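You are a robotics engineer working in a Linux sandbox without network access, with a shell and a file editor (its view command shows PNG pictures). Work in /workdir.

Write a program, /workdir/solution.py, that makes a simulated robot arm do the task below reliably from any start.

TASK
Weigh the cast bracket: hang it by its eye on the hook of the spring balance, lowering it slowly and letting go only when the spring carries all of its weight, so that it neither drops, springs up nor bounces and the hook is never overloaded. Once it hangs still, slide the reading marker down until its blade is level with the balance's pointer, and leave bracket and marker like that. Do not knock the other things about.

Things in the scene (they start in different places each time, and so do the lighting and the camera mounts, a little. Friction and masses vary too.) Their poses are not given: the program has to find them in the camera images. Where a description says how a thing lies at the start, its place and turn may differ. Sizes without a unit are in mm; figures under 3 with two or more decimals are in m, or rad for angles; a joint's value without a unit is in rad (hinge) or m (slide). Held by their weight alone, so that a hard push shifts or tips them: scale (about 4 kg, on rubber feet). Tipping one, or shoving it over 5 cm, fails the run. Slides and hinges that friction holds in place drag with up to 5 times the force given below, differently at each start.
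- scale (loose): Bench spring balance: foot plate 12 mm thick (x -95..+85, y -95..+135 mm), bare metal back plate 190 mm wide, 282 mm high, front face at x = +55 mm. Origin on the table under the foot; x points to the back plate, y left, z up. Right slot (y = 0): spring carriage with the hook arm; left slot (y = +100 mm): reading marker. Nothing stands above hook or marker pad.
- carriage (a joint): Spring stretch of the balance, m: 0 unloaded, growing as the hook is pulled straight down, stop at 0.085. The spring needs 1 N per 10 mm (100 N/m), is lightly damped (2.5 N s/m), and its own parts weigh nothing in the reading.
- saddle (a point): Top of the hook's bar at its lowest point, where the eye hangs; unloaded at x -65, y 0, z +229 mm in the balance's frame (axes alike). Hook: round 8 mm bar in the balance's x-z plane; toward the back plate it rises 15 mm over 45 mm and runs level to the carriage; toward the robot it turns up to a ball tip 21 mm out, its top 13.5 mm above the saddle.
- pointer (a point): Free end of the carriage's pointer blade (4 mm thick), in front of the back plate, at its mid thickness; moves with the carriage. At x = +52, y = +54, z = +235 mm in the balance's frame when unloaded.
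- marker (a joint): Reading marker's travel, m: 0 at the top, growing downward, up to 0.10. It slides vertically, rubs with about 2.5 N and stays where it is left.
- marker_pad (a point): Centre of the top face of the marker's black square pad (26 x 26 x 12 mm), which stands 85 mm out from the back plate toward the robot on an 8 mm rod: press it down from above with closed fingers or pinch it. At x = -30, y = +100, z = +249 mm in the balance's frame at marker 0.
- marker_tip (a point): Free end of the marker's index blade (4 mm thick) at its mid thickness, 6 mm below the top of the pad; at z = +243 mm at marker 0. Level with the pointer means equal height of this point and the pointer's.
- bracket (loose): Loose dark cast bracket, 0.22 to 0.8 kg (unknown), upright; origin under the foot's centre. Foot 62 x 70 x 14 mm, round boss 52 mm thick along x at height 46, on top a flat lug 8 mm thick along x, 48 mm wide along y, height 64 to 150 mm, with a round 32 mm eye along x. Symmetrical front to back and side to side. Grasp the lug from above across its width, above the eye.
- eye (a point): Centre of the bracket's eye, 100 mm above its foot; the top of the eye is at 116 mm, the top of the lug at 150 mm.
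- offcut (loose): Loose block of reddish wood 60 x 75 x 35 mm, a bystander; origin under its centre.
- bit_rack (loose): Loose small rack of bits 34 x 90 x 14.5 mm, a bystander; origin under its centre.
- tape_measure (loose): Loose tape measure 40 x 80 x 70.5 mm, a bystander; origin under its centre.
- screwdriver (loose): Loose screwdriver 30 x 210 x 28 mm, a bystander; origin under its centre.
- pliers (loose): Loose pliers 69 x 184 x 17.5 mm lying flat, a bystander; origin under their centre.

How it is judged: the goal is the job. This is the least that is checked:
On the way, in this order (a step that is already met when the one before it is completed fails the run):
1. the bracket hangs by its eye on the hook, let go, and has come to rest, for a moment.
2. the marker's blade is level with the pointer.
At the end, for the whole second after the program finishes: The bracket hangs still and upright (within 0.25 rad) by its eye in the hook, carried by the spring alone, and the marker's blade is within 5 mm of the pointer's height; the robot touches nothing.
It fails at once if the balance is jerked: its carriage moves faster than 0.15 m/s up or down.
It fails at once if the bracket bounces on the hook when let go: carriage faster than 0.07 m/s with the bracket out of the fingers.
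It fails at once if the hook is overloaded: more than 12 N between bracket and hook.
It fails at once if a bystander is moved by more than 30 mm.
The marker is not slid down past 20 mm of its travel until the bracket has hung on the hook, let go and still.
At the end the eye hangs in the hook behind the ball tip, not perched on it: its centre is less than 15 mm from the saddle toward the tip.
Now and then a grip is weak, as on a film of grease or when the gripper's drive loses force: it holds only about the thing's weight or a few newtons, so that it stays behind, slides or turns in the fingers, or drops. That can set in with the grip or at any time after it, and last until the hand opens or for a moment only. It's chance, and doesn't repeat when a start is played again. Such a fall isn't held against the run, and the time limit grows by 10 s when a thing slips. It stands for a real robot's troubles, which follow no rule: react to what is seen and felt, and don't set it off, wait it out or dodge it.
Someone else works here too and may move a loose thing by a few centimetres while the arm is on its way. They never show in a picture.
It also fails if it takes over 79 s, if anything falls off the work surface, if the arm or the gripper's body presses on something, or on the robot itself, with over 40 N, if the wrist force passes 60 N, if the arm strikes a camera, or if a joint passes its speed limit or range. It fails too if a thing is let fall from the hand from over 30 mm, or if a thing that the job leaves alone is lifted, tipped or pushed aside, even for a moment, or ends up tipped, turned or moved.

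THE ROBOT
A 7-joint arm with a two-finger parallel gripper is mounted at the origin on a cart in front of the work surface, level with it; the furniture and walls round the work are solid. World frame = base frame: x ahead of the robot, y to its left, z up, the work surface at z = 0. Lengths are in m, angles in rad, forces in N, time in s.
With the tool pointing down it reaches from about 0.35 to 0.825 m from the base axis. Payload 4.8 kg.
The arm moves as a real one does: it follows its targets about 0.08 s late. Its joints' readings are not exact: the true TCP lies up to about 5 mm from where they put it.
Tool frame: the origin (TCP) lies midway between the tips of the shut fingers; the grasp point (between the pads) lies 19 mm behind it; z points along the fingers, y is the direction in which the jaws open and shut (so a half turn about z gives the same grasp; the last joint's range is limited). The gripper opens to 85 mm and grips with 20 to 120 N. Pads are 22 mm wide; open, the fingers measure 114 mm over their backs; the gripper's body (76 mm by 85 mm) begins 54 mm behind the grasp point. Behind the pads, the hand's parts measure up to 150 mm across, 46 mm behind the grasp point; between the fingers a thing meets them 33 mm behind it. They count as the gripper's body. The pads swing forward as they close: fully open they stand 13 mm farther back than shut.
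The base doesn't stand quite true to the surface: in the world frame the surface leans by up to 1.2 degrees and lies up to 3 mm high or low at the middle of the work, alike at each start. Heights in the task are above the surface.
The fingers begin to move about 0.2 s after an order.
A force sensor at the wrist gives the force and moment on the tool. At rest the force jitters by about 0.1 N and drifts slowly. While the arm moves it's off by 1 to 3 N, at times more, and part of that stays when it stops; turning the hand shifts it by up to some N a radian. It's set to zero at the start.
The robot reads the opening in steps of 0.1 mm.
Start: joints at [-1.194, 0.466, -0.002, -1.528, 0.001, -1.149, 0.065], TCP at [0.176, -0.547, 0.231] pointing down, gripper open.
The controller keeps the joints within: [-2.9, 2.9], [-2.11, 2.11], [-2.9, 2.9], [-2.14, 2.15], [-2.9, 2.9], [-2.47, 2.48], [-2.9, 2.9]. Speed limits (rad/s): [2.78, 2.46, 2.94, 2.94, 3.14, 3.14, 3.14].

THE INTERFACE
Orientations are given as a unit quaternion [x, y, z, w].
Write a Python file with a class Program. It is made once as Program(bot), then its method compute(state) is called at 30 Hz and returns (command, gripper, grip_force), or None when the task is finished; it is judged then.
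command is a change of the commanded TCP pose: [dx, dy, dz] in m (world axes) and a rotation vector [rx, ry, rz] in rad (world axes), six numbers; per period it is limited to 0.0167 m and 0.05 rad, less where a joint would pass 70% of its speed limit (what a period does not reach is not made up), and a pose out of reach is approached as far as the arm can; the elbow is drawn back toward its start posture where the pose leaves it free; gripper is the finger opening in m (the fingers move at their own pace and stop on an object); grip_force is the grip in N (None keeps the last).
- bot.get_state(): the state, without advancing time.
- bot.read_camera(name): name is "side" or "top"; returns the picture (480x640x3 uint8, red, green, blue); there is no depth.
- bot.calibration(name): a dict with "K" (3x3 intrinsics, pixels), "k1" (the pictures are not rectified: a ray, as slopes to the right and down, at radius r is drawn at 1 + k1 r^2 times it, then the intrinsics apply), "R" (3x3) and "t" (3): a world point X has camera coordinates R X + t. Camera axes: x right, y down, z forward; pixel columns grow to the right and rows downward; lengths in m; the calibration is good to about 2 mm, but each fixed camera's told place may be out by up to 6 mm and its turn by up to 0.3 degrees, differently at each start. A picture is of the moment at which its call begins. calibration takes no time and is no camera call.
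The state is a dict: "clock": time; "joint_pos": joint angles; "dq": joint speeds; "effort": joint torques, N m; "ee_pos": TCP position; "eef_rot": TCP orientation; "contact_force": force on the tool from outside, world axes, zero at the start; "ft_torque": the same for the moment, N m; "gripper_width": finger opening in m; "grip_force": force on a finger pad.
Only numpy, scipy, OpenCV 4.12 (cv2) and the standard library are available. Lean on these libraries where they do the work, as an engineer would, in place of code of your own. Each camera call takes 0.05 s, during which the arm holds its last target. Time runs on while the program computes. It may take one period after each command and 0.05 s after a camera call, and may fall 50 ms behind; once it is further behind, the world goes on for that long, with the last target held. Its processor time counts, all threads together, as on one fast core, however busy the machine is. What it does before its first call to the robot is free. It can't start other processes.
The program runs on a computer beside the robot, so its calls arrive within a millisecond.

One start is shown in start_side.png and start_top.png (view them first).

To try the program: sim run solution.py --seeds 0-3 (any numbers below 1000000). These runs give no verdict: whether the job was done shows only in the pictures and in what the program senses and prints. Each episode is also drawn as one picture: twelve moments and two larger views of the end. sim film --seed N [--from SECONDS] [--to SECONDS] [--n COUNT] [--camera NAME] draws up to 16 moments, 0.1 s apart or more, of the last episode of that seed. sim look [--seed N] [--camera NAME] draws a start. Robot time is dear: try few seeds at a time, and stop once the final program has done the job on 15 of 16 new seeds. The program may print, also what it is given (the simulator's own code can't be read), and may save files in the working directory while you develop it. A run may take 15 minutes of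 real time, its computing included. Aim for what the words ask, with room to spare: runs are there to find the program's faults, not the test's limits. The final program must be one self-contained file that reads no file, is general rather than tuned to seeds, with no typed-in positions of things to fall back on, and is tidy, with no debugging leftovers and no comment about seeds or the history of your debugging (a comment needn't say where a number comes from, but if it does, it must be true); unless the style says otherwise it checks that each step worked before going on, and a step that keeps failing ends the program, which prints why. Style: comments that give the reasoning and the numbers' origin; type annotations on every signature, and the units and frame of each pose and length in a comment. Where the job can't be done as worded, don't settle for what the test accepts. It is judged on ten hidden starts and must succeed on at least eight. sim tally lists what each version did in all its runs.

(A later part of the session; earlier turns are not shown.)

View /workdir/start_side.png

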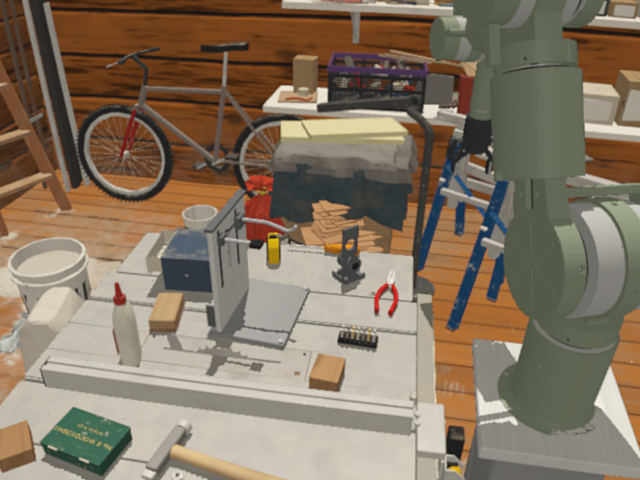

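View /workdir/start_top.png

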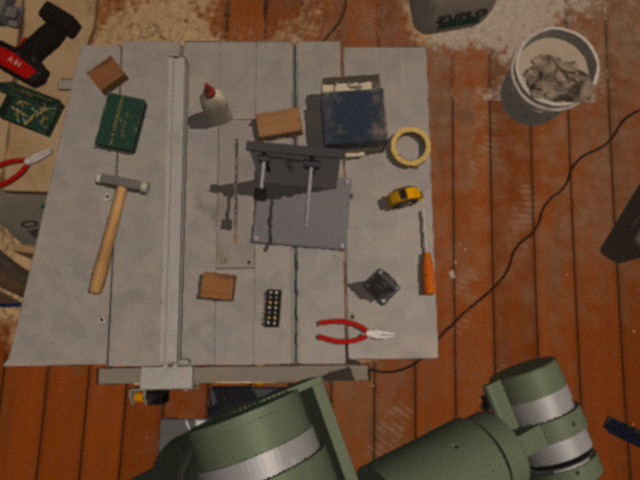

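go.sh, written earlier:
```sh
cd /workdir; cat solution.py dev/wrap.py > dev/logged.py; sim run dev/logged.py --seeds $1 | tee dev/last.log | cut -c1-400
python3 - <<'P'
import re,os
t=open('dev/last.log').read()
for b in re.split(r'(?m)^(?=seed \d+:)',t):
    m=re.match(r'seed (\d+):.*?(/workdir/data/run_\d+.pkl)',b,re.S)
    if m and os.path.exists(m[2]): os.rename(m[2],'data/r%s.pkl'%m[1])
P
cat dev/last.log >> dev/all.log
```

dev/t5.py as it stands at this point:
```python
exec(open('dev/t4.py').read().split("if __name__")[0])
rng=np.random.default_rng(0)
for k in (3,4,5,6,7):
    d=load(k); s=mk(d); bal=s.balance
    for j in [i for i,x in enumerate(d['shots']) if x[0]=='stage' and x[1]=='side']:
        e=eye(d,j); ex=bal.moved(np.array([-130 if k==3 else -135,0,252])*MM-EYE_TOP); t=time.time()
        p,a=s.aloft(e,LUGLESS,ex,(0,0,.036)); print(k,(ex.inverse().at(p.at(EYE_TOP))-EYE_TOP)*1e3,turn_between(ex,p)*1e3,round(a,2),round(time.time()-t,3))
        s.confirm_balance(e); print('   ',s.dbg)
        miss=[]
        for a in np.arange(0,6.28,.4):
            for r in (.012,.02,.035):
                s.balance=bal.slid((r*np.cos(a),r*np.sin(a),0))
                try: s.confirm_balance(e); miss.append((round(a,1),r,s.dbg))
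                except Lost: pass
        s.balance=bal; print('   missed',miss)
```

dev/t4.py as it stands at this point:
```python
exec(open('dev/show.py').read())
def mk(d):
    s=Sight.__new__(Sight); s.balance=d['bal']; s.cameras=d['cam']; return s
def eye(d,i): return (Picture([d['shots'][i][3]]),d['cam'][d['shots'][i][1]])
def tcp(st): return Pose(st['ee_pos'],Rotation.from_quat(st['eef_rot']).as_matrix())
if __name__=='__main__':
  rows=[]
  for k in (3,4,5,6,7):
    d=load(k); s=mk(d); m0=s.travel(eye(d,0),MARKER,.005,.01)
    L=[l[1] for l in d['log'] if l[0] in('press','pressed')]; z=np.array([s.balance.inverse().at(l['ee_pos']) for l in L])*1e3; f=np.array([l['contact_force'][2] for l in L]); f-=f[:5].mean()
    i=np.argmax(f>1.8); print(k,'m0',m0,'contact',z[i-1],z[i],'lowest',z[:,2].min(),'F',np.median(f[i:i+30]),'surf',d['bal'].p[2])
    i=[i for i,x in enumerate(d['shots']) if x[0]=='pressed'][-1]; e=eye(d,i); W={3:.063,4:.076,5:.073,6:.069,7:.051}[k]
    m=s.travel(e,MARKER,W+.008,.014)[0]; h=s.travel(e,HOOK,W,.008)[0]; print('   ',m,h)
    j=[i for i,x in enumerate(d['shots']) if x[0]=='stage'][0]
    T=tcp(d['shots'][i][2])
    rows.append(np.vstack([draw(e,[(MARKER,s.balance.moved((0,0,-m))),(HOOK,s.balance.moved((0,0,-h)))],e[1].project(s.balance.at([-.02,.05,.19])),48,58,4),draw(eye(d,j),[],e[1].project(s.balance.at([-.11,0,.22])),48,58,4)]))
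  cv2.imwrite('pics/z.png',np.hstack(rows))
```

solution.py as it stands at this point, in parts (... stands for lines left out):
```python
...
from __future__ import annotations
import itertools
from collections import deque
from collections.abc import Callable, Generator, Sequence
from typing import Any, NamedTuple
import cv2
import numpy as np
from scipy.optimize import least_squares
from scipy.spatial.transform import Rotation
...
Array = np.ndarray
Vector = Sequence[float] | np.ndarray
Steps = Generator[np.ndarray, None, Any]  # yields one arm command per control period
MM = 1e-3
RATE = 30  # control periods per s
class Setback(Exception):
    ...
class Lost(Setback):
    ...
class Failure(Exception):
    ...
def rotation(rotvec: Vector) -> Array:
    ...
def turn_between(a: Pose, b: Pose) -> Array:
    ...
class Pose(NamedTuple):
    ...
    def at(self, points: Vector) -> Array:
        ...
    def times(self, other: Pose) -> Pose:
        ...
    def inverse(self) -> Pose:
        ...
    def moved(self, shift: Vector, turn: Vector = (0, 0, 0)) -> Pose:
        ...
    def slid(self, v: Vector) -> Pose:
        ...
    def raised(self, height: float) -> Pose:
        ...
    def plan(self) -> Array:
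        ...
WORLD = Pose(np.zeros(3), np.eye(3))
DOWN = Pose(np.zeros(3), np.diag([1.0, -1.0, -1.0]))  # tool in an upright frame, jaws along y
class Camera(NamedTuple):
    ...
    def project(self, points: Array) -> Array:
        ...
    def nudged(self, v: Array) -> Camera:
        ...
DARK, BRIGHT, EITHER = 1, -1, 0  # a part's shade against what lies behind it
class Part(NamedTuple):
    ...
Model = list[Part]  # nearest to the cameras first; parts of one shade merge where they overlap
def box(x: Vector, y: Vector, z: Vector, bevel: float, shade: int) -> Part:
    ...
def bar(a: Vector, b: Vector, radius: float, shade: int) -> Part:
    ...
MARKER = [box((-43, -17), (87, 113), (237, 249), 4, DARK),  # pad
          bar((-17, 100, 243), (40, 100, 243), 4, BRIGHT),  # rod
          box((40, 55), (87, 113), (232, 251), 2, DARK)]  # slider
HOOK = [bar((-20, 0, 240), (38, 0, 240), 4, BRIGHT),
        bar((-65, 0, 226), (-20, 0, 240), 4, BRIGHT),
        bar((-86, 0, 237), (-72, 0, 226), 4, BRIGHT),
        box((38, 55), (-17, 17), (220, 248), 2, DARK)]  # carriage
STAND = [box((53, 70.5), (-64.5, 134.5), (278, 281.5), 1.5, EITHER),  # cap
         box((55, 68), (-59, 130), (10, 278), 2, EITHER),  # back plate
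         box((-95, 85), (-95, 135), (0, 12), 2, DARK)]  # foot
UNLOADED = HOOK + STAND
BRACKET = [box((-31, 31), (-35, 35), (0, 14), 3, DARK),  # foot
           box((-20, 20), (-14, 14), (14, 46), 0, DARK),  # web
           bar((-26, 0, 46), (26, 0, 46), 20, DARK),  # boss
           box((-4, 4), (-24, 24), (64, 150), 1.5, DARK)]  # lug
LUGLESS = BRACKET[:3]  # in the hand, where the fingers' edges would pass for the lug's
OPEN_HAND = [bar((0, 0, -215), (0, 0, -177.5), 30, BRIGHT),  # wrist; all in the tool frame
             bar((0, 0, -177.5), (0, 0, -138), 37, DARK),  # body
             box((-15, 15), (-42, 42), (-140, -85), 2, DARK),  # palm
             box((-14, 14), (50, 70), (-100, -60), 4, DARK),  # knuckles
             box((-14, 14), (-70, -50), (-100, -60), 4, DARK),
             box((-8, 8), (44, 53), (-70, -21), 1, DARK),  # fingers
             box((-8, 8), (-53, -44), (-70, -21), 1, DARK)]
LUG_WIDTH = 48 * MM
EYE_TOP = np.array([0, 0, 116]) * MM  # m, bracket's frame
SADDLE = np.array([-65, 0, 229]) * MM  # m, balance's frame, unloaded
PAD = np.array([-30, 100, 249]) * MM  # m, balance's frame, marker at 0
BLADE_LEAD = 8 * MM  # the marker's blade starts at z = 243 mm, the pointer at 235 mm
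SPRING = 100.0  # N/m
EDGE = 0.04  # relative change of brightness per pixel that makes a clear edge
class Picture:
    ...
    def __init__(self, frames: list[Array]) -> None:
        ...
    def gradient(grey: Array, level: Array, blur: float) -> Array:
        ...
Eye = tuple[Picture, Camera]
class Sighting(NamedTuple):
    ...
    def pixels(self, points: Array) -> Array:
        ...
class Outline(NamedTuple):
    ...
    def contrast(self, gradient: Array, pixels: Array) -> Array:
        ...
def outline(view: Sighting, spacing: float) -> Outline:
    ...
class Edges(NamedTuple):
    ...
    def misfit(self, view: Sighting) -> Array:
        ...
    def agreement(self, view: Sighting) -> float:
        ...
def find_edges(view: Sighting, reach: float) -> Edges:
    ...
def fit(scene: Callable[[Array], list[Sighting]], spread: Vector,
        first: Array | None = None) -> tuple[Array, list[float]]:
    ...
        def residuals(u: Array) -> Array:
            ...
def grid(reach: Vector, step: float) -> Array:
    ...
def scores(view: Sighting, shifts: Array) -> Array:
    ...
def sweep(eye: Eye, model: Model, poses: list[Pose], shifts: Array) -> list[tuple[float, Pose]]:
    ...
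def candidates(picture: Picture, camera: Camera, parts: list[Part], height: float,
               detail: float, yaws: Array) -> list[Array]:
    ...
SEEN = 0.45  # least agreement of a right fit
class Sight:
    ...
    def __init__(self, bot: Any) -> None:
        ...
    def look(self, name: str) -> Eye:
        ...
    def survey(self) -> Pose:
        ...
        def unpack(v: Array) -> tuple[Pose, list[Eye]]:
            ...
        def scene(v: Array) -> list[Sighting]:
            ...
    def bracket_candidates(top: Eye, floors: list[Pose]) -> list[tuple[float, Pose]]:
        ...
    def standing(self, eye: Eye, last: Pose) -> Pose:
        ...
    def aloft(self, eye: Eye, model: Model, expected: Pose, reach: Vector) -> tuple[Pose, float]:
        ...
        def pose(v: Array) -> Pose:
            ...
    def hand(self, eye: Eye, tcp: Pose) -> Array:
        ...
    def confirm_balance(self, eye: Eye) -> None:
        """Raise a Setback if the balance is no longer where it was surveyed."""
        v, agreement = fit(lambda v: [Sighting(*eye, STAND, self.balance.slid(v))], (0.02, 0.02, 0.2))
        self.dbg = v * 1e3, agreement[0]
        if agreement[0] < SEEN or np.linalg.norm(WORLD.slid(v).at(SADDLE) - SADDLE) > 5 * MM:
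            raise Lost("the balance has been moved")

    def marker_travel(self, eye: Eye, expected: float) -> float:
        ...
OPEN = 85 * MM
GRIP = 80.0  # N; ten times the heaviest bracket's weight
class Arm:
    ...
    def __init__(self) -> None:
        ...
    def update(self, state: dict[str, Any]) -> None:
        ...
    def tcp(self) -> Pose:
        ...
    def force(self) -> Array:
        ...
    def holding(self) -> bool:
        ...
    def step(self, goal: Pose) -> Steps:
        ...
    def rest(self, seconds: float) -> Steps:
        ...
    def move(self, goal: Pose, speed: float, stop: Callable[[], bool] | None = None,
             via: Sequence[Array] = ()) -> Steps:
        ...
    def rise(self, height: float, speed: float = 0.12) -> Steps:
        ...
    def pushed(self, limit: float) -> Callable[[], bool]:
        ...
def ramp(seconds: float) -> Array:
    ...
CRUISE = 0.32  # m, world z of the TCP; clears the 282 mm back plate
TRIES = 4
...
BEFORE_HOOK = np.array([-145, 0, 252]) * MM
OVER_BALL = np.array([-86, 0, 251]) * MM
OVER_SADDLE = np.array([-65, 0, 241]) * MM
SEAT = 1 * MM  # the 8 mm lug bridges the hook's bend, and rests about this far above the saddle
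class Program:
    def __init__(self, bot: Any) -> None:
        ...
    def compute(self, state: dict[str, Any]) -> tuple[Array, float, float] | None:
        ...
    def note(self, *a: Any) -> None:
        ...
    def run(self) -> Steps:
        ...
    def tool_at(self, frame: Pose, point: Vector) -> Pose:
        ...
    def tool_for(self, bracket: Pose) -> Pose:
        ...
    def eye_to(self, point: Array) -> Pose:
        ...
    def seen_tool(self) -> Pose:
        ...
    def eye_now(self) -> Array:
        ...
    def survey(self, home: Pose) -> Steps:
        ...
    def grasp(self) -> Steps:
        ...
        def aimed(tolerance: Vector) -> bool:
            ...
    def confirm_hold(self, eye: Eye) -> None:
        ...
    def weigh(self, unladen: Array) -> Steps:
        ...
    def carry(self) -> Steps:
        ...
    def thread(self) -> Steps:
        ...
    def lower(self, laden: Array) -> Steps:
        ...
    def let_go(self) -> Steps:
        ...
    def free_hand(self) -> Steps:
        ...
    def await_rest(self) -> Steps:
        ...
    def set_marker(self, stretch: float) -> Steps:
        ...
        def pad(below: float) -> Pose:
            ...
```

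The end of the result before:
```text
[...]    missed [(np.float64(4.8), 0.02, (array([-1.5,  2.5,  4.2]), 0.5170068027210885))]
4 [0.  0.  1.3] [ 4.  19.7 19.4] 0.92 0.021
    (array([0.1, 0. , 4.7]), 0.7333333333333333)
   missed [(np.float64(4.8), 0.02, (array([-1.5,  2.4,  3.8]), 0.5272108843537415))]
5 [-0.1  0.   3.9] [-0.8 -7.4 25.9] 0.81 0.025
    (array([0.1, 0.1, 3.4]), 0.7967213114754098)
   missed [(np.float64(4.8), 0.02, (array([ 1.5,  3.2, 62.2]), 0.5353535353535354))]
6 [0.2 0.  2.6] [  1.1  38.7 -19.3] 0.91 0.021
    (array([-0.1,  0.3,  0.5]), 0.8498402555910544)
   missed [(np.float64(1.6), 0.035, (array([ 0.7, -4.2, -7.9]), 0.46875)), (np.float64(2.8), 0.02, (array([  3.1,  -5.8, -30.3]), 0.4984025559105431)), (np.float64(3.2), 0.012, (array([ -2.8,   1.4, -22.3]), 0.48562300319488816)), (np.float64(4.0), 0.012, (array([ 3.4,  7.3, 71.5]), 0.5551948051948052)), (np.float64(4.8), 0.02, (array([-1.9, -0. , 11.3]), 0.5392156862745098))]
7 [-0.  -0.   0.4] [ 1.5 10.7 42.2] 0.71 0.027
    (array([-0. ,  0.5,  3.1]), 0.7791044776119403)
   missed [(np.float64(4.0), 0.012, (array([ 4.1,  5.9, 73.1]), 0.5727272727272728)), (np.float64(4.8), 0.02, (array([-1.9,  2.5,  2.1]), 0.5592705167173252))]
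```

```bash
cd /workdir; cat > dev/t5.py <<'E'
exec(open('dev/t4.py').read().split("if __name__")[0])
STUB=BRACKET[:3]+[box((-4,4),(-24,24),(64,100),1.5,DARK)]
for k in (3,4,5,6,7):
    d=load(k); s=mk(d); bal=s.balance
    for j in [i for i,x in enumerate(d['shots']) if x[0]=='stage' and x[1]=='side']:
        e=eye(d,j); st=d['shots'][j][2]; tg=[l[2][0] for l in d['log'] if l[1]['clock']<st['clock']][-1]
        ex=bal.moved(np.array([-130 if k==3 else -135,0,252])*MM-EYE_TOP); ex=Pose(ex.p+st['ee_pos']-tg,ex.R); print(k,end=' ')
        for M in (LUGLESS,STUB,BRACKET):
            p,a=s.aloft(e,M,ex,(0,0,.036)); print((ex.inverse().at(p.at(EYE_TOP))-EYE_TOP)[2:]*1e3,turn_between(ex,p)*1e3,round(a,2),end=' | ')
        print()
E
python3 dev/t5.py
```

```text
3 [-0.9] [-0.3 11.3  7.3] 0.87 | [-4.8] [-0.1  6.4 10.7] 0.8 | [-0.9] [-0.2 11.5  6.3] 0.76 | 
4 [0.5] [ 3.4 18.  17.4] 0.9 | [0.6] [ 3.7 20.6  4.9] 0.8 | [0.5] [ 3.4 20.9 -4. ] 0.68 | 
4 [0.4] [ 3.5 16.8 20.7] 0.92 | [0.5] [ 4.  21.8  7.4] 0.89 | [0.4] [ 3.9 22.5  0.7] 0.76 | 
5 [1.2] [-0.6 -4.7 26.8] 0.84 | [1.6] [-0.5 -6.   4.1] 0.88 | [1.5] [ -0.9 -11.9 -13.8] 0.73 | 
6 [-1.] [  1.1  41.1 -20.3] 0.88 | [-1.] [  0.9  42.9 -28.9] 0.86 | [-0.9] [  0.8  44.3 -31. ] 0.77 | 
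7 [-0.5] [ 1.5 10.6 40.8] 0.71 | [-0.5] [ 3.3 20.2 49.5] 0.88 | [-0.5] [ 3.8 24.  53.1] 0.71 |
```

```bash
cd /workdir; python3 - <<'E'
s=open('solution.py').read()
a="        if agreement[0] < SEEN or np.linalg.norm(WORLD.slid(v).at(SADDLE) - SADDLE) > 5 * MM:"
assert a in s
s=s.replace(a,"        # In place it fits within 1 mm, at 0.7 or more; moved, it catches on other edges.\n        if agreement[0] < 0.55 or np.linalg.norm(WORLD.slid(v).at(SADDLE) - SADDLE) > 2.5 * MM:")
open('solution.py','w').write(s)
E
bash dev/go.sh 8-11; bash dev/go.sh 2
```

```text
seed 8: ran (39.88 s, 0.43 s of it while the program computed)
  peaks (forces smoothed over 0.04 s; joint_speed as a share of its limit): {'wrist_N': 29.14, 'joint_speed': 0.24}; upsets: ['bracket was moved 16 mm at 4.0 s']
  printed:
    /workdir/data/run_1799219267950998594.pkl
    0.0 survey [492.8  17.7 -22.9] [ 606.5 -201.3  115.5] [ 84.9  91.3  96.8 100. ]
    4.3 hand [ 1.6 -1.9 -0. ] 0.6000
    4.3 seen [-10.6 -22.  -16. ] 0.8265
    5.0 hand [ 1.8 -2.  -0. ] 0.5253
    5.0 seen [-1.8  8.6 10.6] 0.8211
    6.5 seen [-1.2 -9.4 -6.2] 0.7113
    7.8 hand [ 1.5 -2.3 -0. ] 0.5541
    7.8 seen [-1.1  0.4 -4.9] 0.7857
    9.2 seen [-1.3 -1.1 13.5] 0.7216
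    10.9 closed [ -0.2  -0.6 117.2] 0.7857
    12.8 weight 6.8678
    12.8 aloft [0.  0.  0.2] [0.1 6.9 7.2] 0.9683
    16.8 balance [0.1 0.5 4.1] 0.8286
    16.8 aloft [0.  0.  0.1] [  1.4 -12.4  -6.8] 0.9455
    20.1 tare [-1.2  0.7  2.9]
    20.1 lower [0.  0.5 3.8] 0.8143
    25.1 relief -0.0012 [-15.3 -11.8   1.8] [-65.2  -0.9 161.5]
    28.6 hanging [ -0.1  -0.  -67.2] [ 0.7 -6.1  8.9] 0.9878
    29.3 sway 0.0311 0.0000
    34.0 pressed 0.0662 0.0657
    34.9 read 0.0617 0.9032 0.0145
    37.1 pressed 0.0801 0.0797
    37.9 read 0.0757 0.9180 0.0006
    37.9 hanging [ -0.2   0.  -66.9] [ 0.2 -1.5  7.3] 0.9518
    38.6 sway 0.0302 0.0000
    Done: the spring is stretched 67.9 mm (6.79 N), the blade is +0.3 mm above the pointer.
seed 9: ran (39.8 s, 0.43 s of it while the program computed)
  peaks (forces smoothed over 0.04 s; joint_speed as a share of its limit): {'wrist_N': 19.75, 'joint_speed': 0.22}; upsets: ['bracket was moved 22 mm at 3.8 s']
  printed:
    /workdir/data/run_1799219267912316547.pkl
    0.0 survey [ 515.1  -51.3 -103.5] [ 650.  -243.4  114.4] [ 73.6  86.2  94.6 100. ]
    4.2 hand [ -4.6 -11.    0.1] 0.5613
    4.2 seen [ 20.3  21.6 -10.2] 0.9462
    4.8 hand [ -5.3 -11.4   0. ] 0.5960
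    4.8 seen [-1.3 -2.6 -6.3] 0.9247
    6.3 seen [-2.4 -0.2  8.9] 0.8280
    8.0 closed [  0.    1.  117.1] 0.7634
    9.8 weight 7.6712
    9.8 aloft [ 0.   0.  -0.3] [ -1.4 -14.5 -35.1] 0.8387
    13.3 balance [-0.1  0.3  6.8] 0.7500
    13.3 aloft [-0.   0.   0.1] [  3.  -26.2 -28.7] 0.9074
    16.6 tare [ 0.4  1.9 -0.8]
    16.6 lower [0.1 0.2 7.7] 0.7536
    22.0 relief -0.0017 [ -3.8 -12.4   2.2] [-65.2  -0.6 153.4]
    25.7 hanging [  1.1   0.  -76.7] [ -1.7  14.4 -30.1] 0.7439
    26.3 sway 0.0331 0.1341
    31.5 pressed 0.0757 0.0751
    32.3 read 0.0724 0.7377 0.0133
    34.5 pressed 0.0884 0.0880
    35.3 read 0.0840 0.8033 0.0017
    37.0 pressed 0.0897 0.0900
    37.8 read 0.0858 0.8197 -0.0001
    37.8 hanging [  1.1   0.  -76.8] [ -1.9  15.6 -30.2] 0.7561
    38.5 sway 0.0322 0.1341
    Done: the spring is stretched 77.8 mm (7.78 N), the blade is -0.0 mm above the pointer.
seed 10: ran (35.38 s, 0.43 s of it while the program computed)
  peaks (forces smoothed over 0.04 s; joint_speed as a share of its limit): {'wrist_N': 20.35, 'joint_speed': 0.17}
  printed:
    /workdir/data/run_1799219267997003793.pkl
    0.0 survey [ 463.1 -289.6   18.1] [ 654.8 -177.6 -139.6] [85.6 86.1 94.9 88.4]
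    3.3 hand [ -1.4 -13.1  -0.1] 0.5431
    3.3 seen [-0.2 14.2 -0.7] 0.9231
    4.0 hand [ -1.1 -14.3  -0.2] 0.5614
    4.0 seen [-1.2  0.4 -5.9] 0.8974
    5.5 seen [-1.6  0.9  6.2] 0.7692
    7.1 closed [  0.7   4.8 117.1] 0.6282
    9.0 weight 6.7253
    9.0 aloft [ 0. -0.  0.] [-0.1  3.8  2.8] 0.7755
    12.0 balance [ 0.1 -0.1  1. ] 0.8562
    12.0 aloft [-0.  -0.   0.4] [ 2.6 17.5 11.2] 0.8500
    15.4 tare [-0.2  1.2 -1.2]
    15.4 lower [ 0.1 -0.1  1. ] 0.8219
    20.3 relief -0.0010 [6.2 4.1 0.6] [-64.5  -1.1 162.8]
    23.9 hanging [  0.3   0.  -67.8] [  1.    7.1 -11.3] 0.9310
    24.5 sway 0.0372 0.1149
    29.3 pressed 0.0668 0.0662
    30.1 read 0.0592 0.9000 0.0177
    32.6 pressed 0.0838 0.0833
    33.4 read 0.0762 0.8667 0.0007
    33.4 hanging [  0.3   0.  -67.9] [  0.9   6.2 -12.5] 0.9080
    34.1 sway 0.0398 0.1379
    Done: the spring is stretched 68.9 mm (6.89 N), the blade is +0.7 mm above the pointer.
seed 11: ran (62.5 s, 0.97 s of it while the program computed)
  peaks (forces smoothed over 0.04 s; joint_speed as a share of its limit): {'wrist_N': 32.53, 'joint_speed': 0.35}
  printed:
    /workdir/data/run_1799219267923119423.pkl
    0.0 survey [ 423.9   49.9 -124.2] [ 646.5 -167.9 -191.3] [77.2 70.3 82.  90.2]
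    4.4 hand [-1.  -3.6  0. ] 0.5732
    4.4 seen [-0.6  2.4  1.5] 0.7980
    5.8 seen [ -3.3  -0.7 -10. ] 0.6970
    7.5 closed [ -0.1   7.4 117.1] 0.6061
    9.4 weight 2.8675
    9.4 aloft [ 0.  0. -9.] [ -1.8 -14.4  -3.1] 0.8182
    Setback: the bracket slipped in the fingers.
    12.2 hand [-0.6 -4.1 -0. ] 0.5767
    12.2 seen [-1.5 -1.2  0.1] 0.7857
    13.8 seen [ -0.6   9.6 -61.7] 0.6495
    15.1 hand [-0.8 -4.2 -0. ] 0.6306
    15.1 seen [  2.1 -10.8  59.2] 0.7959
    16.6 seen [ -0.5   9.6 -66.7] 0.6458
    17.9 hand [-0.9 -4.  -0. ] 0.6329
    17.9 seen [  2.2 -10.7  66. ] 0.7857
    19.4 seen [ -0.5   9.4 -64.1] 0.6354
    20.7 hand [-0.9 -4.1 -0. ] 0.6203
    20.7 seen [  2.  -10.5  61.4] 0.7959
    22.1 seen [ -0.5   9.3 -63.7] 0.6458
    Setback: the fingers do not get round the lug.
    27.7 survey [423.5  51.4 -78.3] [ 645.5 -167.  -190.8] [78.  71.2 80.6 92.2]
    32.1 hand [-0.1 -5.3  0. ] 0.5617
    32.1 seen [-0.8  0.2  4.3] 0.7755
    33.5 seen [ -2.5   9.  -67.6] 0.6495
    34.8 hand [-0.4 -5.7 -0. ] 0.6026
    34.8 seen [-0.7 -1.3 46.9] 0.7653
    36.3 seen [ -0.5  -0.1 -35.7] 0.7113
    37.9 closed [  1.7   1.2 117.2] 0.8144
    39.8 weight 2.7034
    39.8 aloft [-0.   0.  -0.1] [0.2 2.8 4.9] 0.7692
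    43.3 balance [ 0.  -0.   0.9] 0.7409
    43.3 aloft [ 0.   0.  -2.4] [ -3.  -15.8   7.7] 0.7869
    46.6 tare [ 2.1 -0.7 -0.8]
    46.6 lower [ 0.1 -0.1  1.1] 0.7409
    49.5 relief -0.0002 [10.2 -1.5  1. ] [-65.   -0.4 202.6]
    52.7 hanging [ -3.9   0.  -29.7] [ -8.1 -42.   50.7] 0.6957
    53.3 sway 0.0557 0.2391
    56.6 pressed 0.0287 0.0281
    57.4 read 0.0231 0.9355 0.0156
    59.7 pressed 0.0437 0.0432
    60.5 read 0.0382 0.9194 0.0005
    60.5 hanging [ -4.1   0.  -29.1] [ -8.5 -44.   47.1] 0.6739
    61.2 sway 0.0434 0.2391
    Done: the spring is stretched 30.1 mm (3.01 N), the blade is -0.0 mm above the pointer.
seed 8 drawn, picture: /workdir/pics/film_25_8.png
seed 9 drawn, picture: /workdir/pics/film_25_9.png
seed 10 drawn, picture: /workdir/pics/film_25_10.png
seed 11 drawn, picture: /workdir/pics/film_25_11.png
4 run
seed 2: ran (36.43 s, 0.42 s of it while the program computed)
  peaks (forces smoothed over 0.04 s; joint_speed as a share of its limit): {'wrist_N': 24.34, 'joint_speed': 0.23}; upsets: ['bracket was moved 19 mm at 3.3 s']
  printed:
    /workdir/data/run_1799219375205387666.pkl
    0.0 survey [ 443.4 -133.7 -359.9] [ 659.1 -210.8 -165.7] [81.4 74.5 93.3 88.1]
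    3.7 hand [-6.  -9.7  0.1] 0.5260
    3.7 seen [-17.3  11.3  10.2] 0.8605
    4.4 hand [-6.4 -9.9  0. ] 0.5290
    4.4 seen [ 0.3 -2.1  5.4] 0.8605
    5.8 seen [ -1.   -0.6 -26.2] 0.8256
    7.5 closed [  0.6   0.7 117.1] 0.7126
    9.4 weight 4.6799
    9.4 aloft [-0.2 -0.  -7.1] [-2.  -5.1  0.3] 0.5345
    Setback: the bracket slipped in the fingers.
    12.2 hand [ -5.8 -10.4  -0. ] 0.4516
    12.2 seen [-1.5  0.7  1.1] 0.8721
    13.7 seen [  0.1  -0.5 -18.3] 0.9070
    15.3 closed [ -0.2   0.6 116.5] 0.7241
    17.2 weight 4.6858
    17.2 aloft [-0.2 -0.  -5.8] [ -6.1 -13.6 -16.2] 0.5345
    Setback: the bracket slipped in the fingers.
    20.1 hand [ -6.3 -10.2   0. ] 0.4710
    20.1 seen [-0.6  2.3 -3.7] 0.8118
    21.6 seen [  0.2  -0.6 -22.1] 0.8837
    23.2 closed [  0.2   0.8 117. ] 0.6977
    25.1 weight 4.6879
    25.1 aloft [-0.2  0.  -7.1] [-2.1 -4.9 -0.8] 0.5000
    Setback: the bracket slipped in the fingers.
    27.9 hand [ -6.  -10.3   0. ] 0.4323
    27.9 seen [-0.9  1.1  2.1] 0.8256
    29.4 seen [  0.2  -0.6 -15.2] 0.9070
    31.0 closed [  0.3   0.6 117.2] 0.7442
    32.9 weight 4.7192
    32.9 aloft [-0.2  0.  -5.8] [ -5.1 -11.1  -9.7] 0.5345
    Setback: the bracket slipped in the fingers.
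    Stopped: the bracket was not hung in 4 tries.
seed 2 drawn, picture: /workdir/pics/film_26_2.png
1 run
```

```bash
cd /workdir; cat > dev/t6.py <<'E'
exec(open('dev/t4.py').read().split("if __name__")[0])
ims=[]
for k,idx in ((2,[6,7,8]),(11,[4,5,6,7,8,9])):
    d=load(k); s=mk(d); print([(i,x[0]) for i,x in enumerate(d['shots']) if x[1]=='side'])
    for i in idx:
        e=eye(d,i); T=tcp(d['shots'][i][2]); 
        ims.append(draw(e,[],e[1].project(np.r_[T.p[:2],.09]),38,52,5))
d=load(11); i=[i for i,x in enumerate(d['shots']) if x[0]=='away'][0]; e=eye(d,i); ims.append(draw(e,[],e[1].project(d['bal'].at([-.065,0,.15])),38,52,5))
cv2.imwrite('pics/z.png',np.vstack([np.hstack(ims[:5]),np.hstack(ims[5:])]))
E
python3 dev/t6.py
```

View /workdir/pics/z.png

```text
[(0, ''), (4, 'hover'), (5, 'hover'), (6, 'descend'), (7, 'close'), (8, 'weight'), (9, 'hover'), (10, 'descend'), (11, 'close'), (12, 'weight'), (13, 'hover'), (14, 'descend'), (15, 'close'), (16, 'weight'), (17, 'hover'), (18, 'descend'), (19, 'close'), (20, 'weight')]
[(0, ''), (4, 'hover'), (5, 'descend'), (6, 'close'), (7, 'weight'), (8, 'hover'), (9, 'descend'), (10, 'hover'), (11, 'descend'), (12, 'hover'), (13, 'descend'), (14, 'hover'), (15, 'descend'), (16, 'setback'), (20, 'hover'), (21, 'descend'), (22, 'hover'), (23, 'descend'), (24, 'close'), (25, 'weight'), (26, 'stage'), (27, 'tare'), (28, 'away'), (29, 'hanging'), (30, 'hanging'), (31, 'hanging'), (32, 'hanging'), (33, 'hanging'), (34, 'hanging'), (35, 'hanging'), (36, 'pressed'), (37, 'pressed'), (38, 'read'), (39, 'hanging'), (40, 'hanging'), (41, 'hanging'), (42, 'hanging'), (43, 'hanging'), (44, 'hanging'), (45, 'hanging')]
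```

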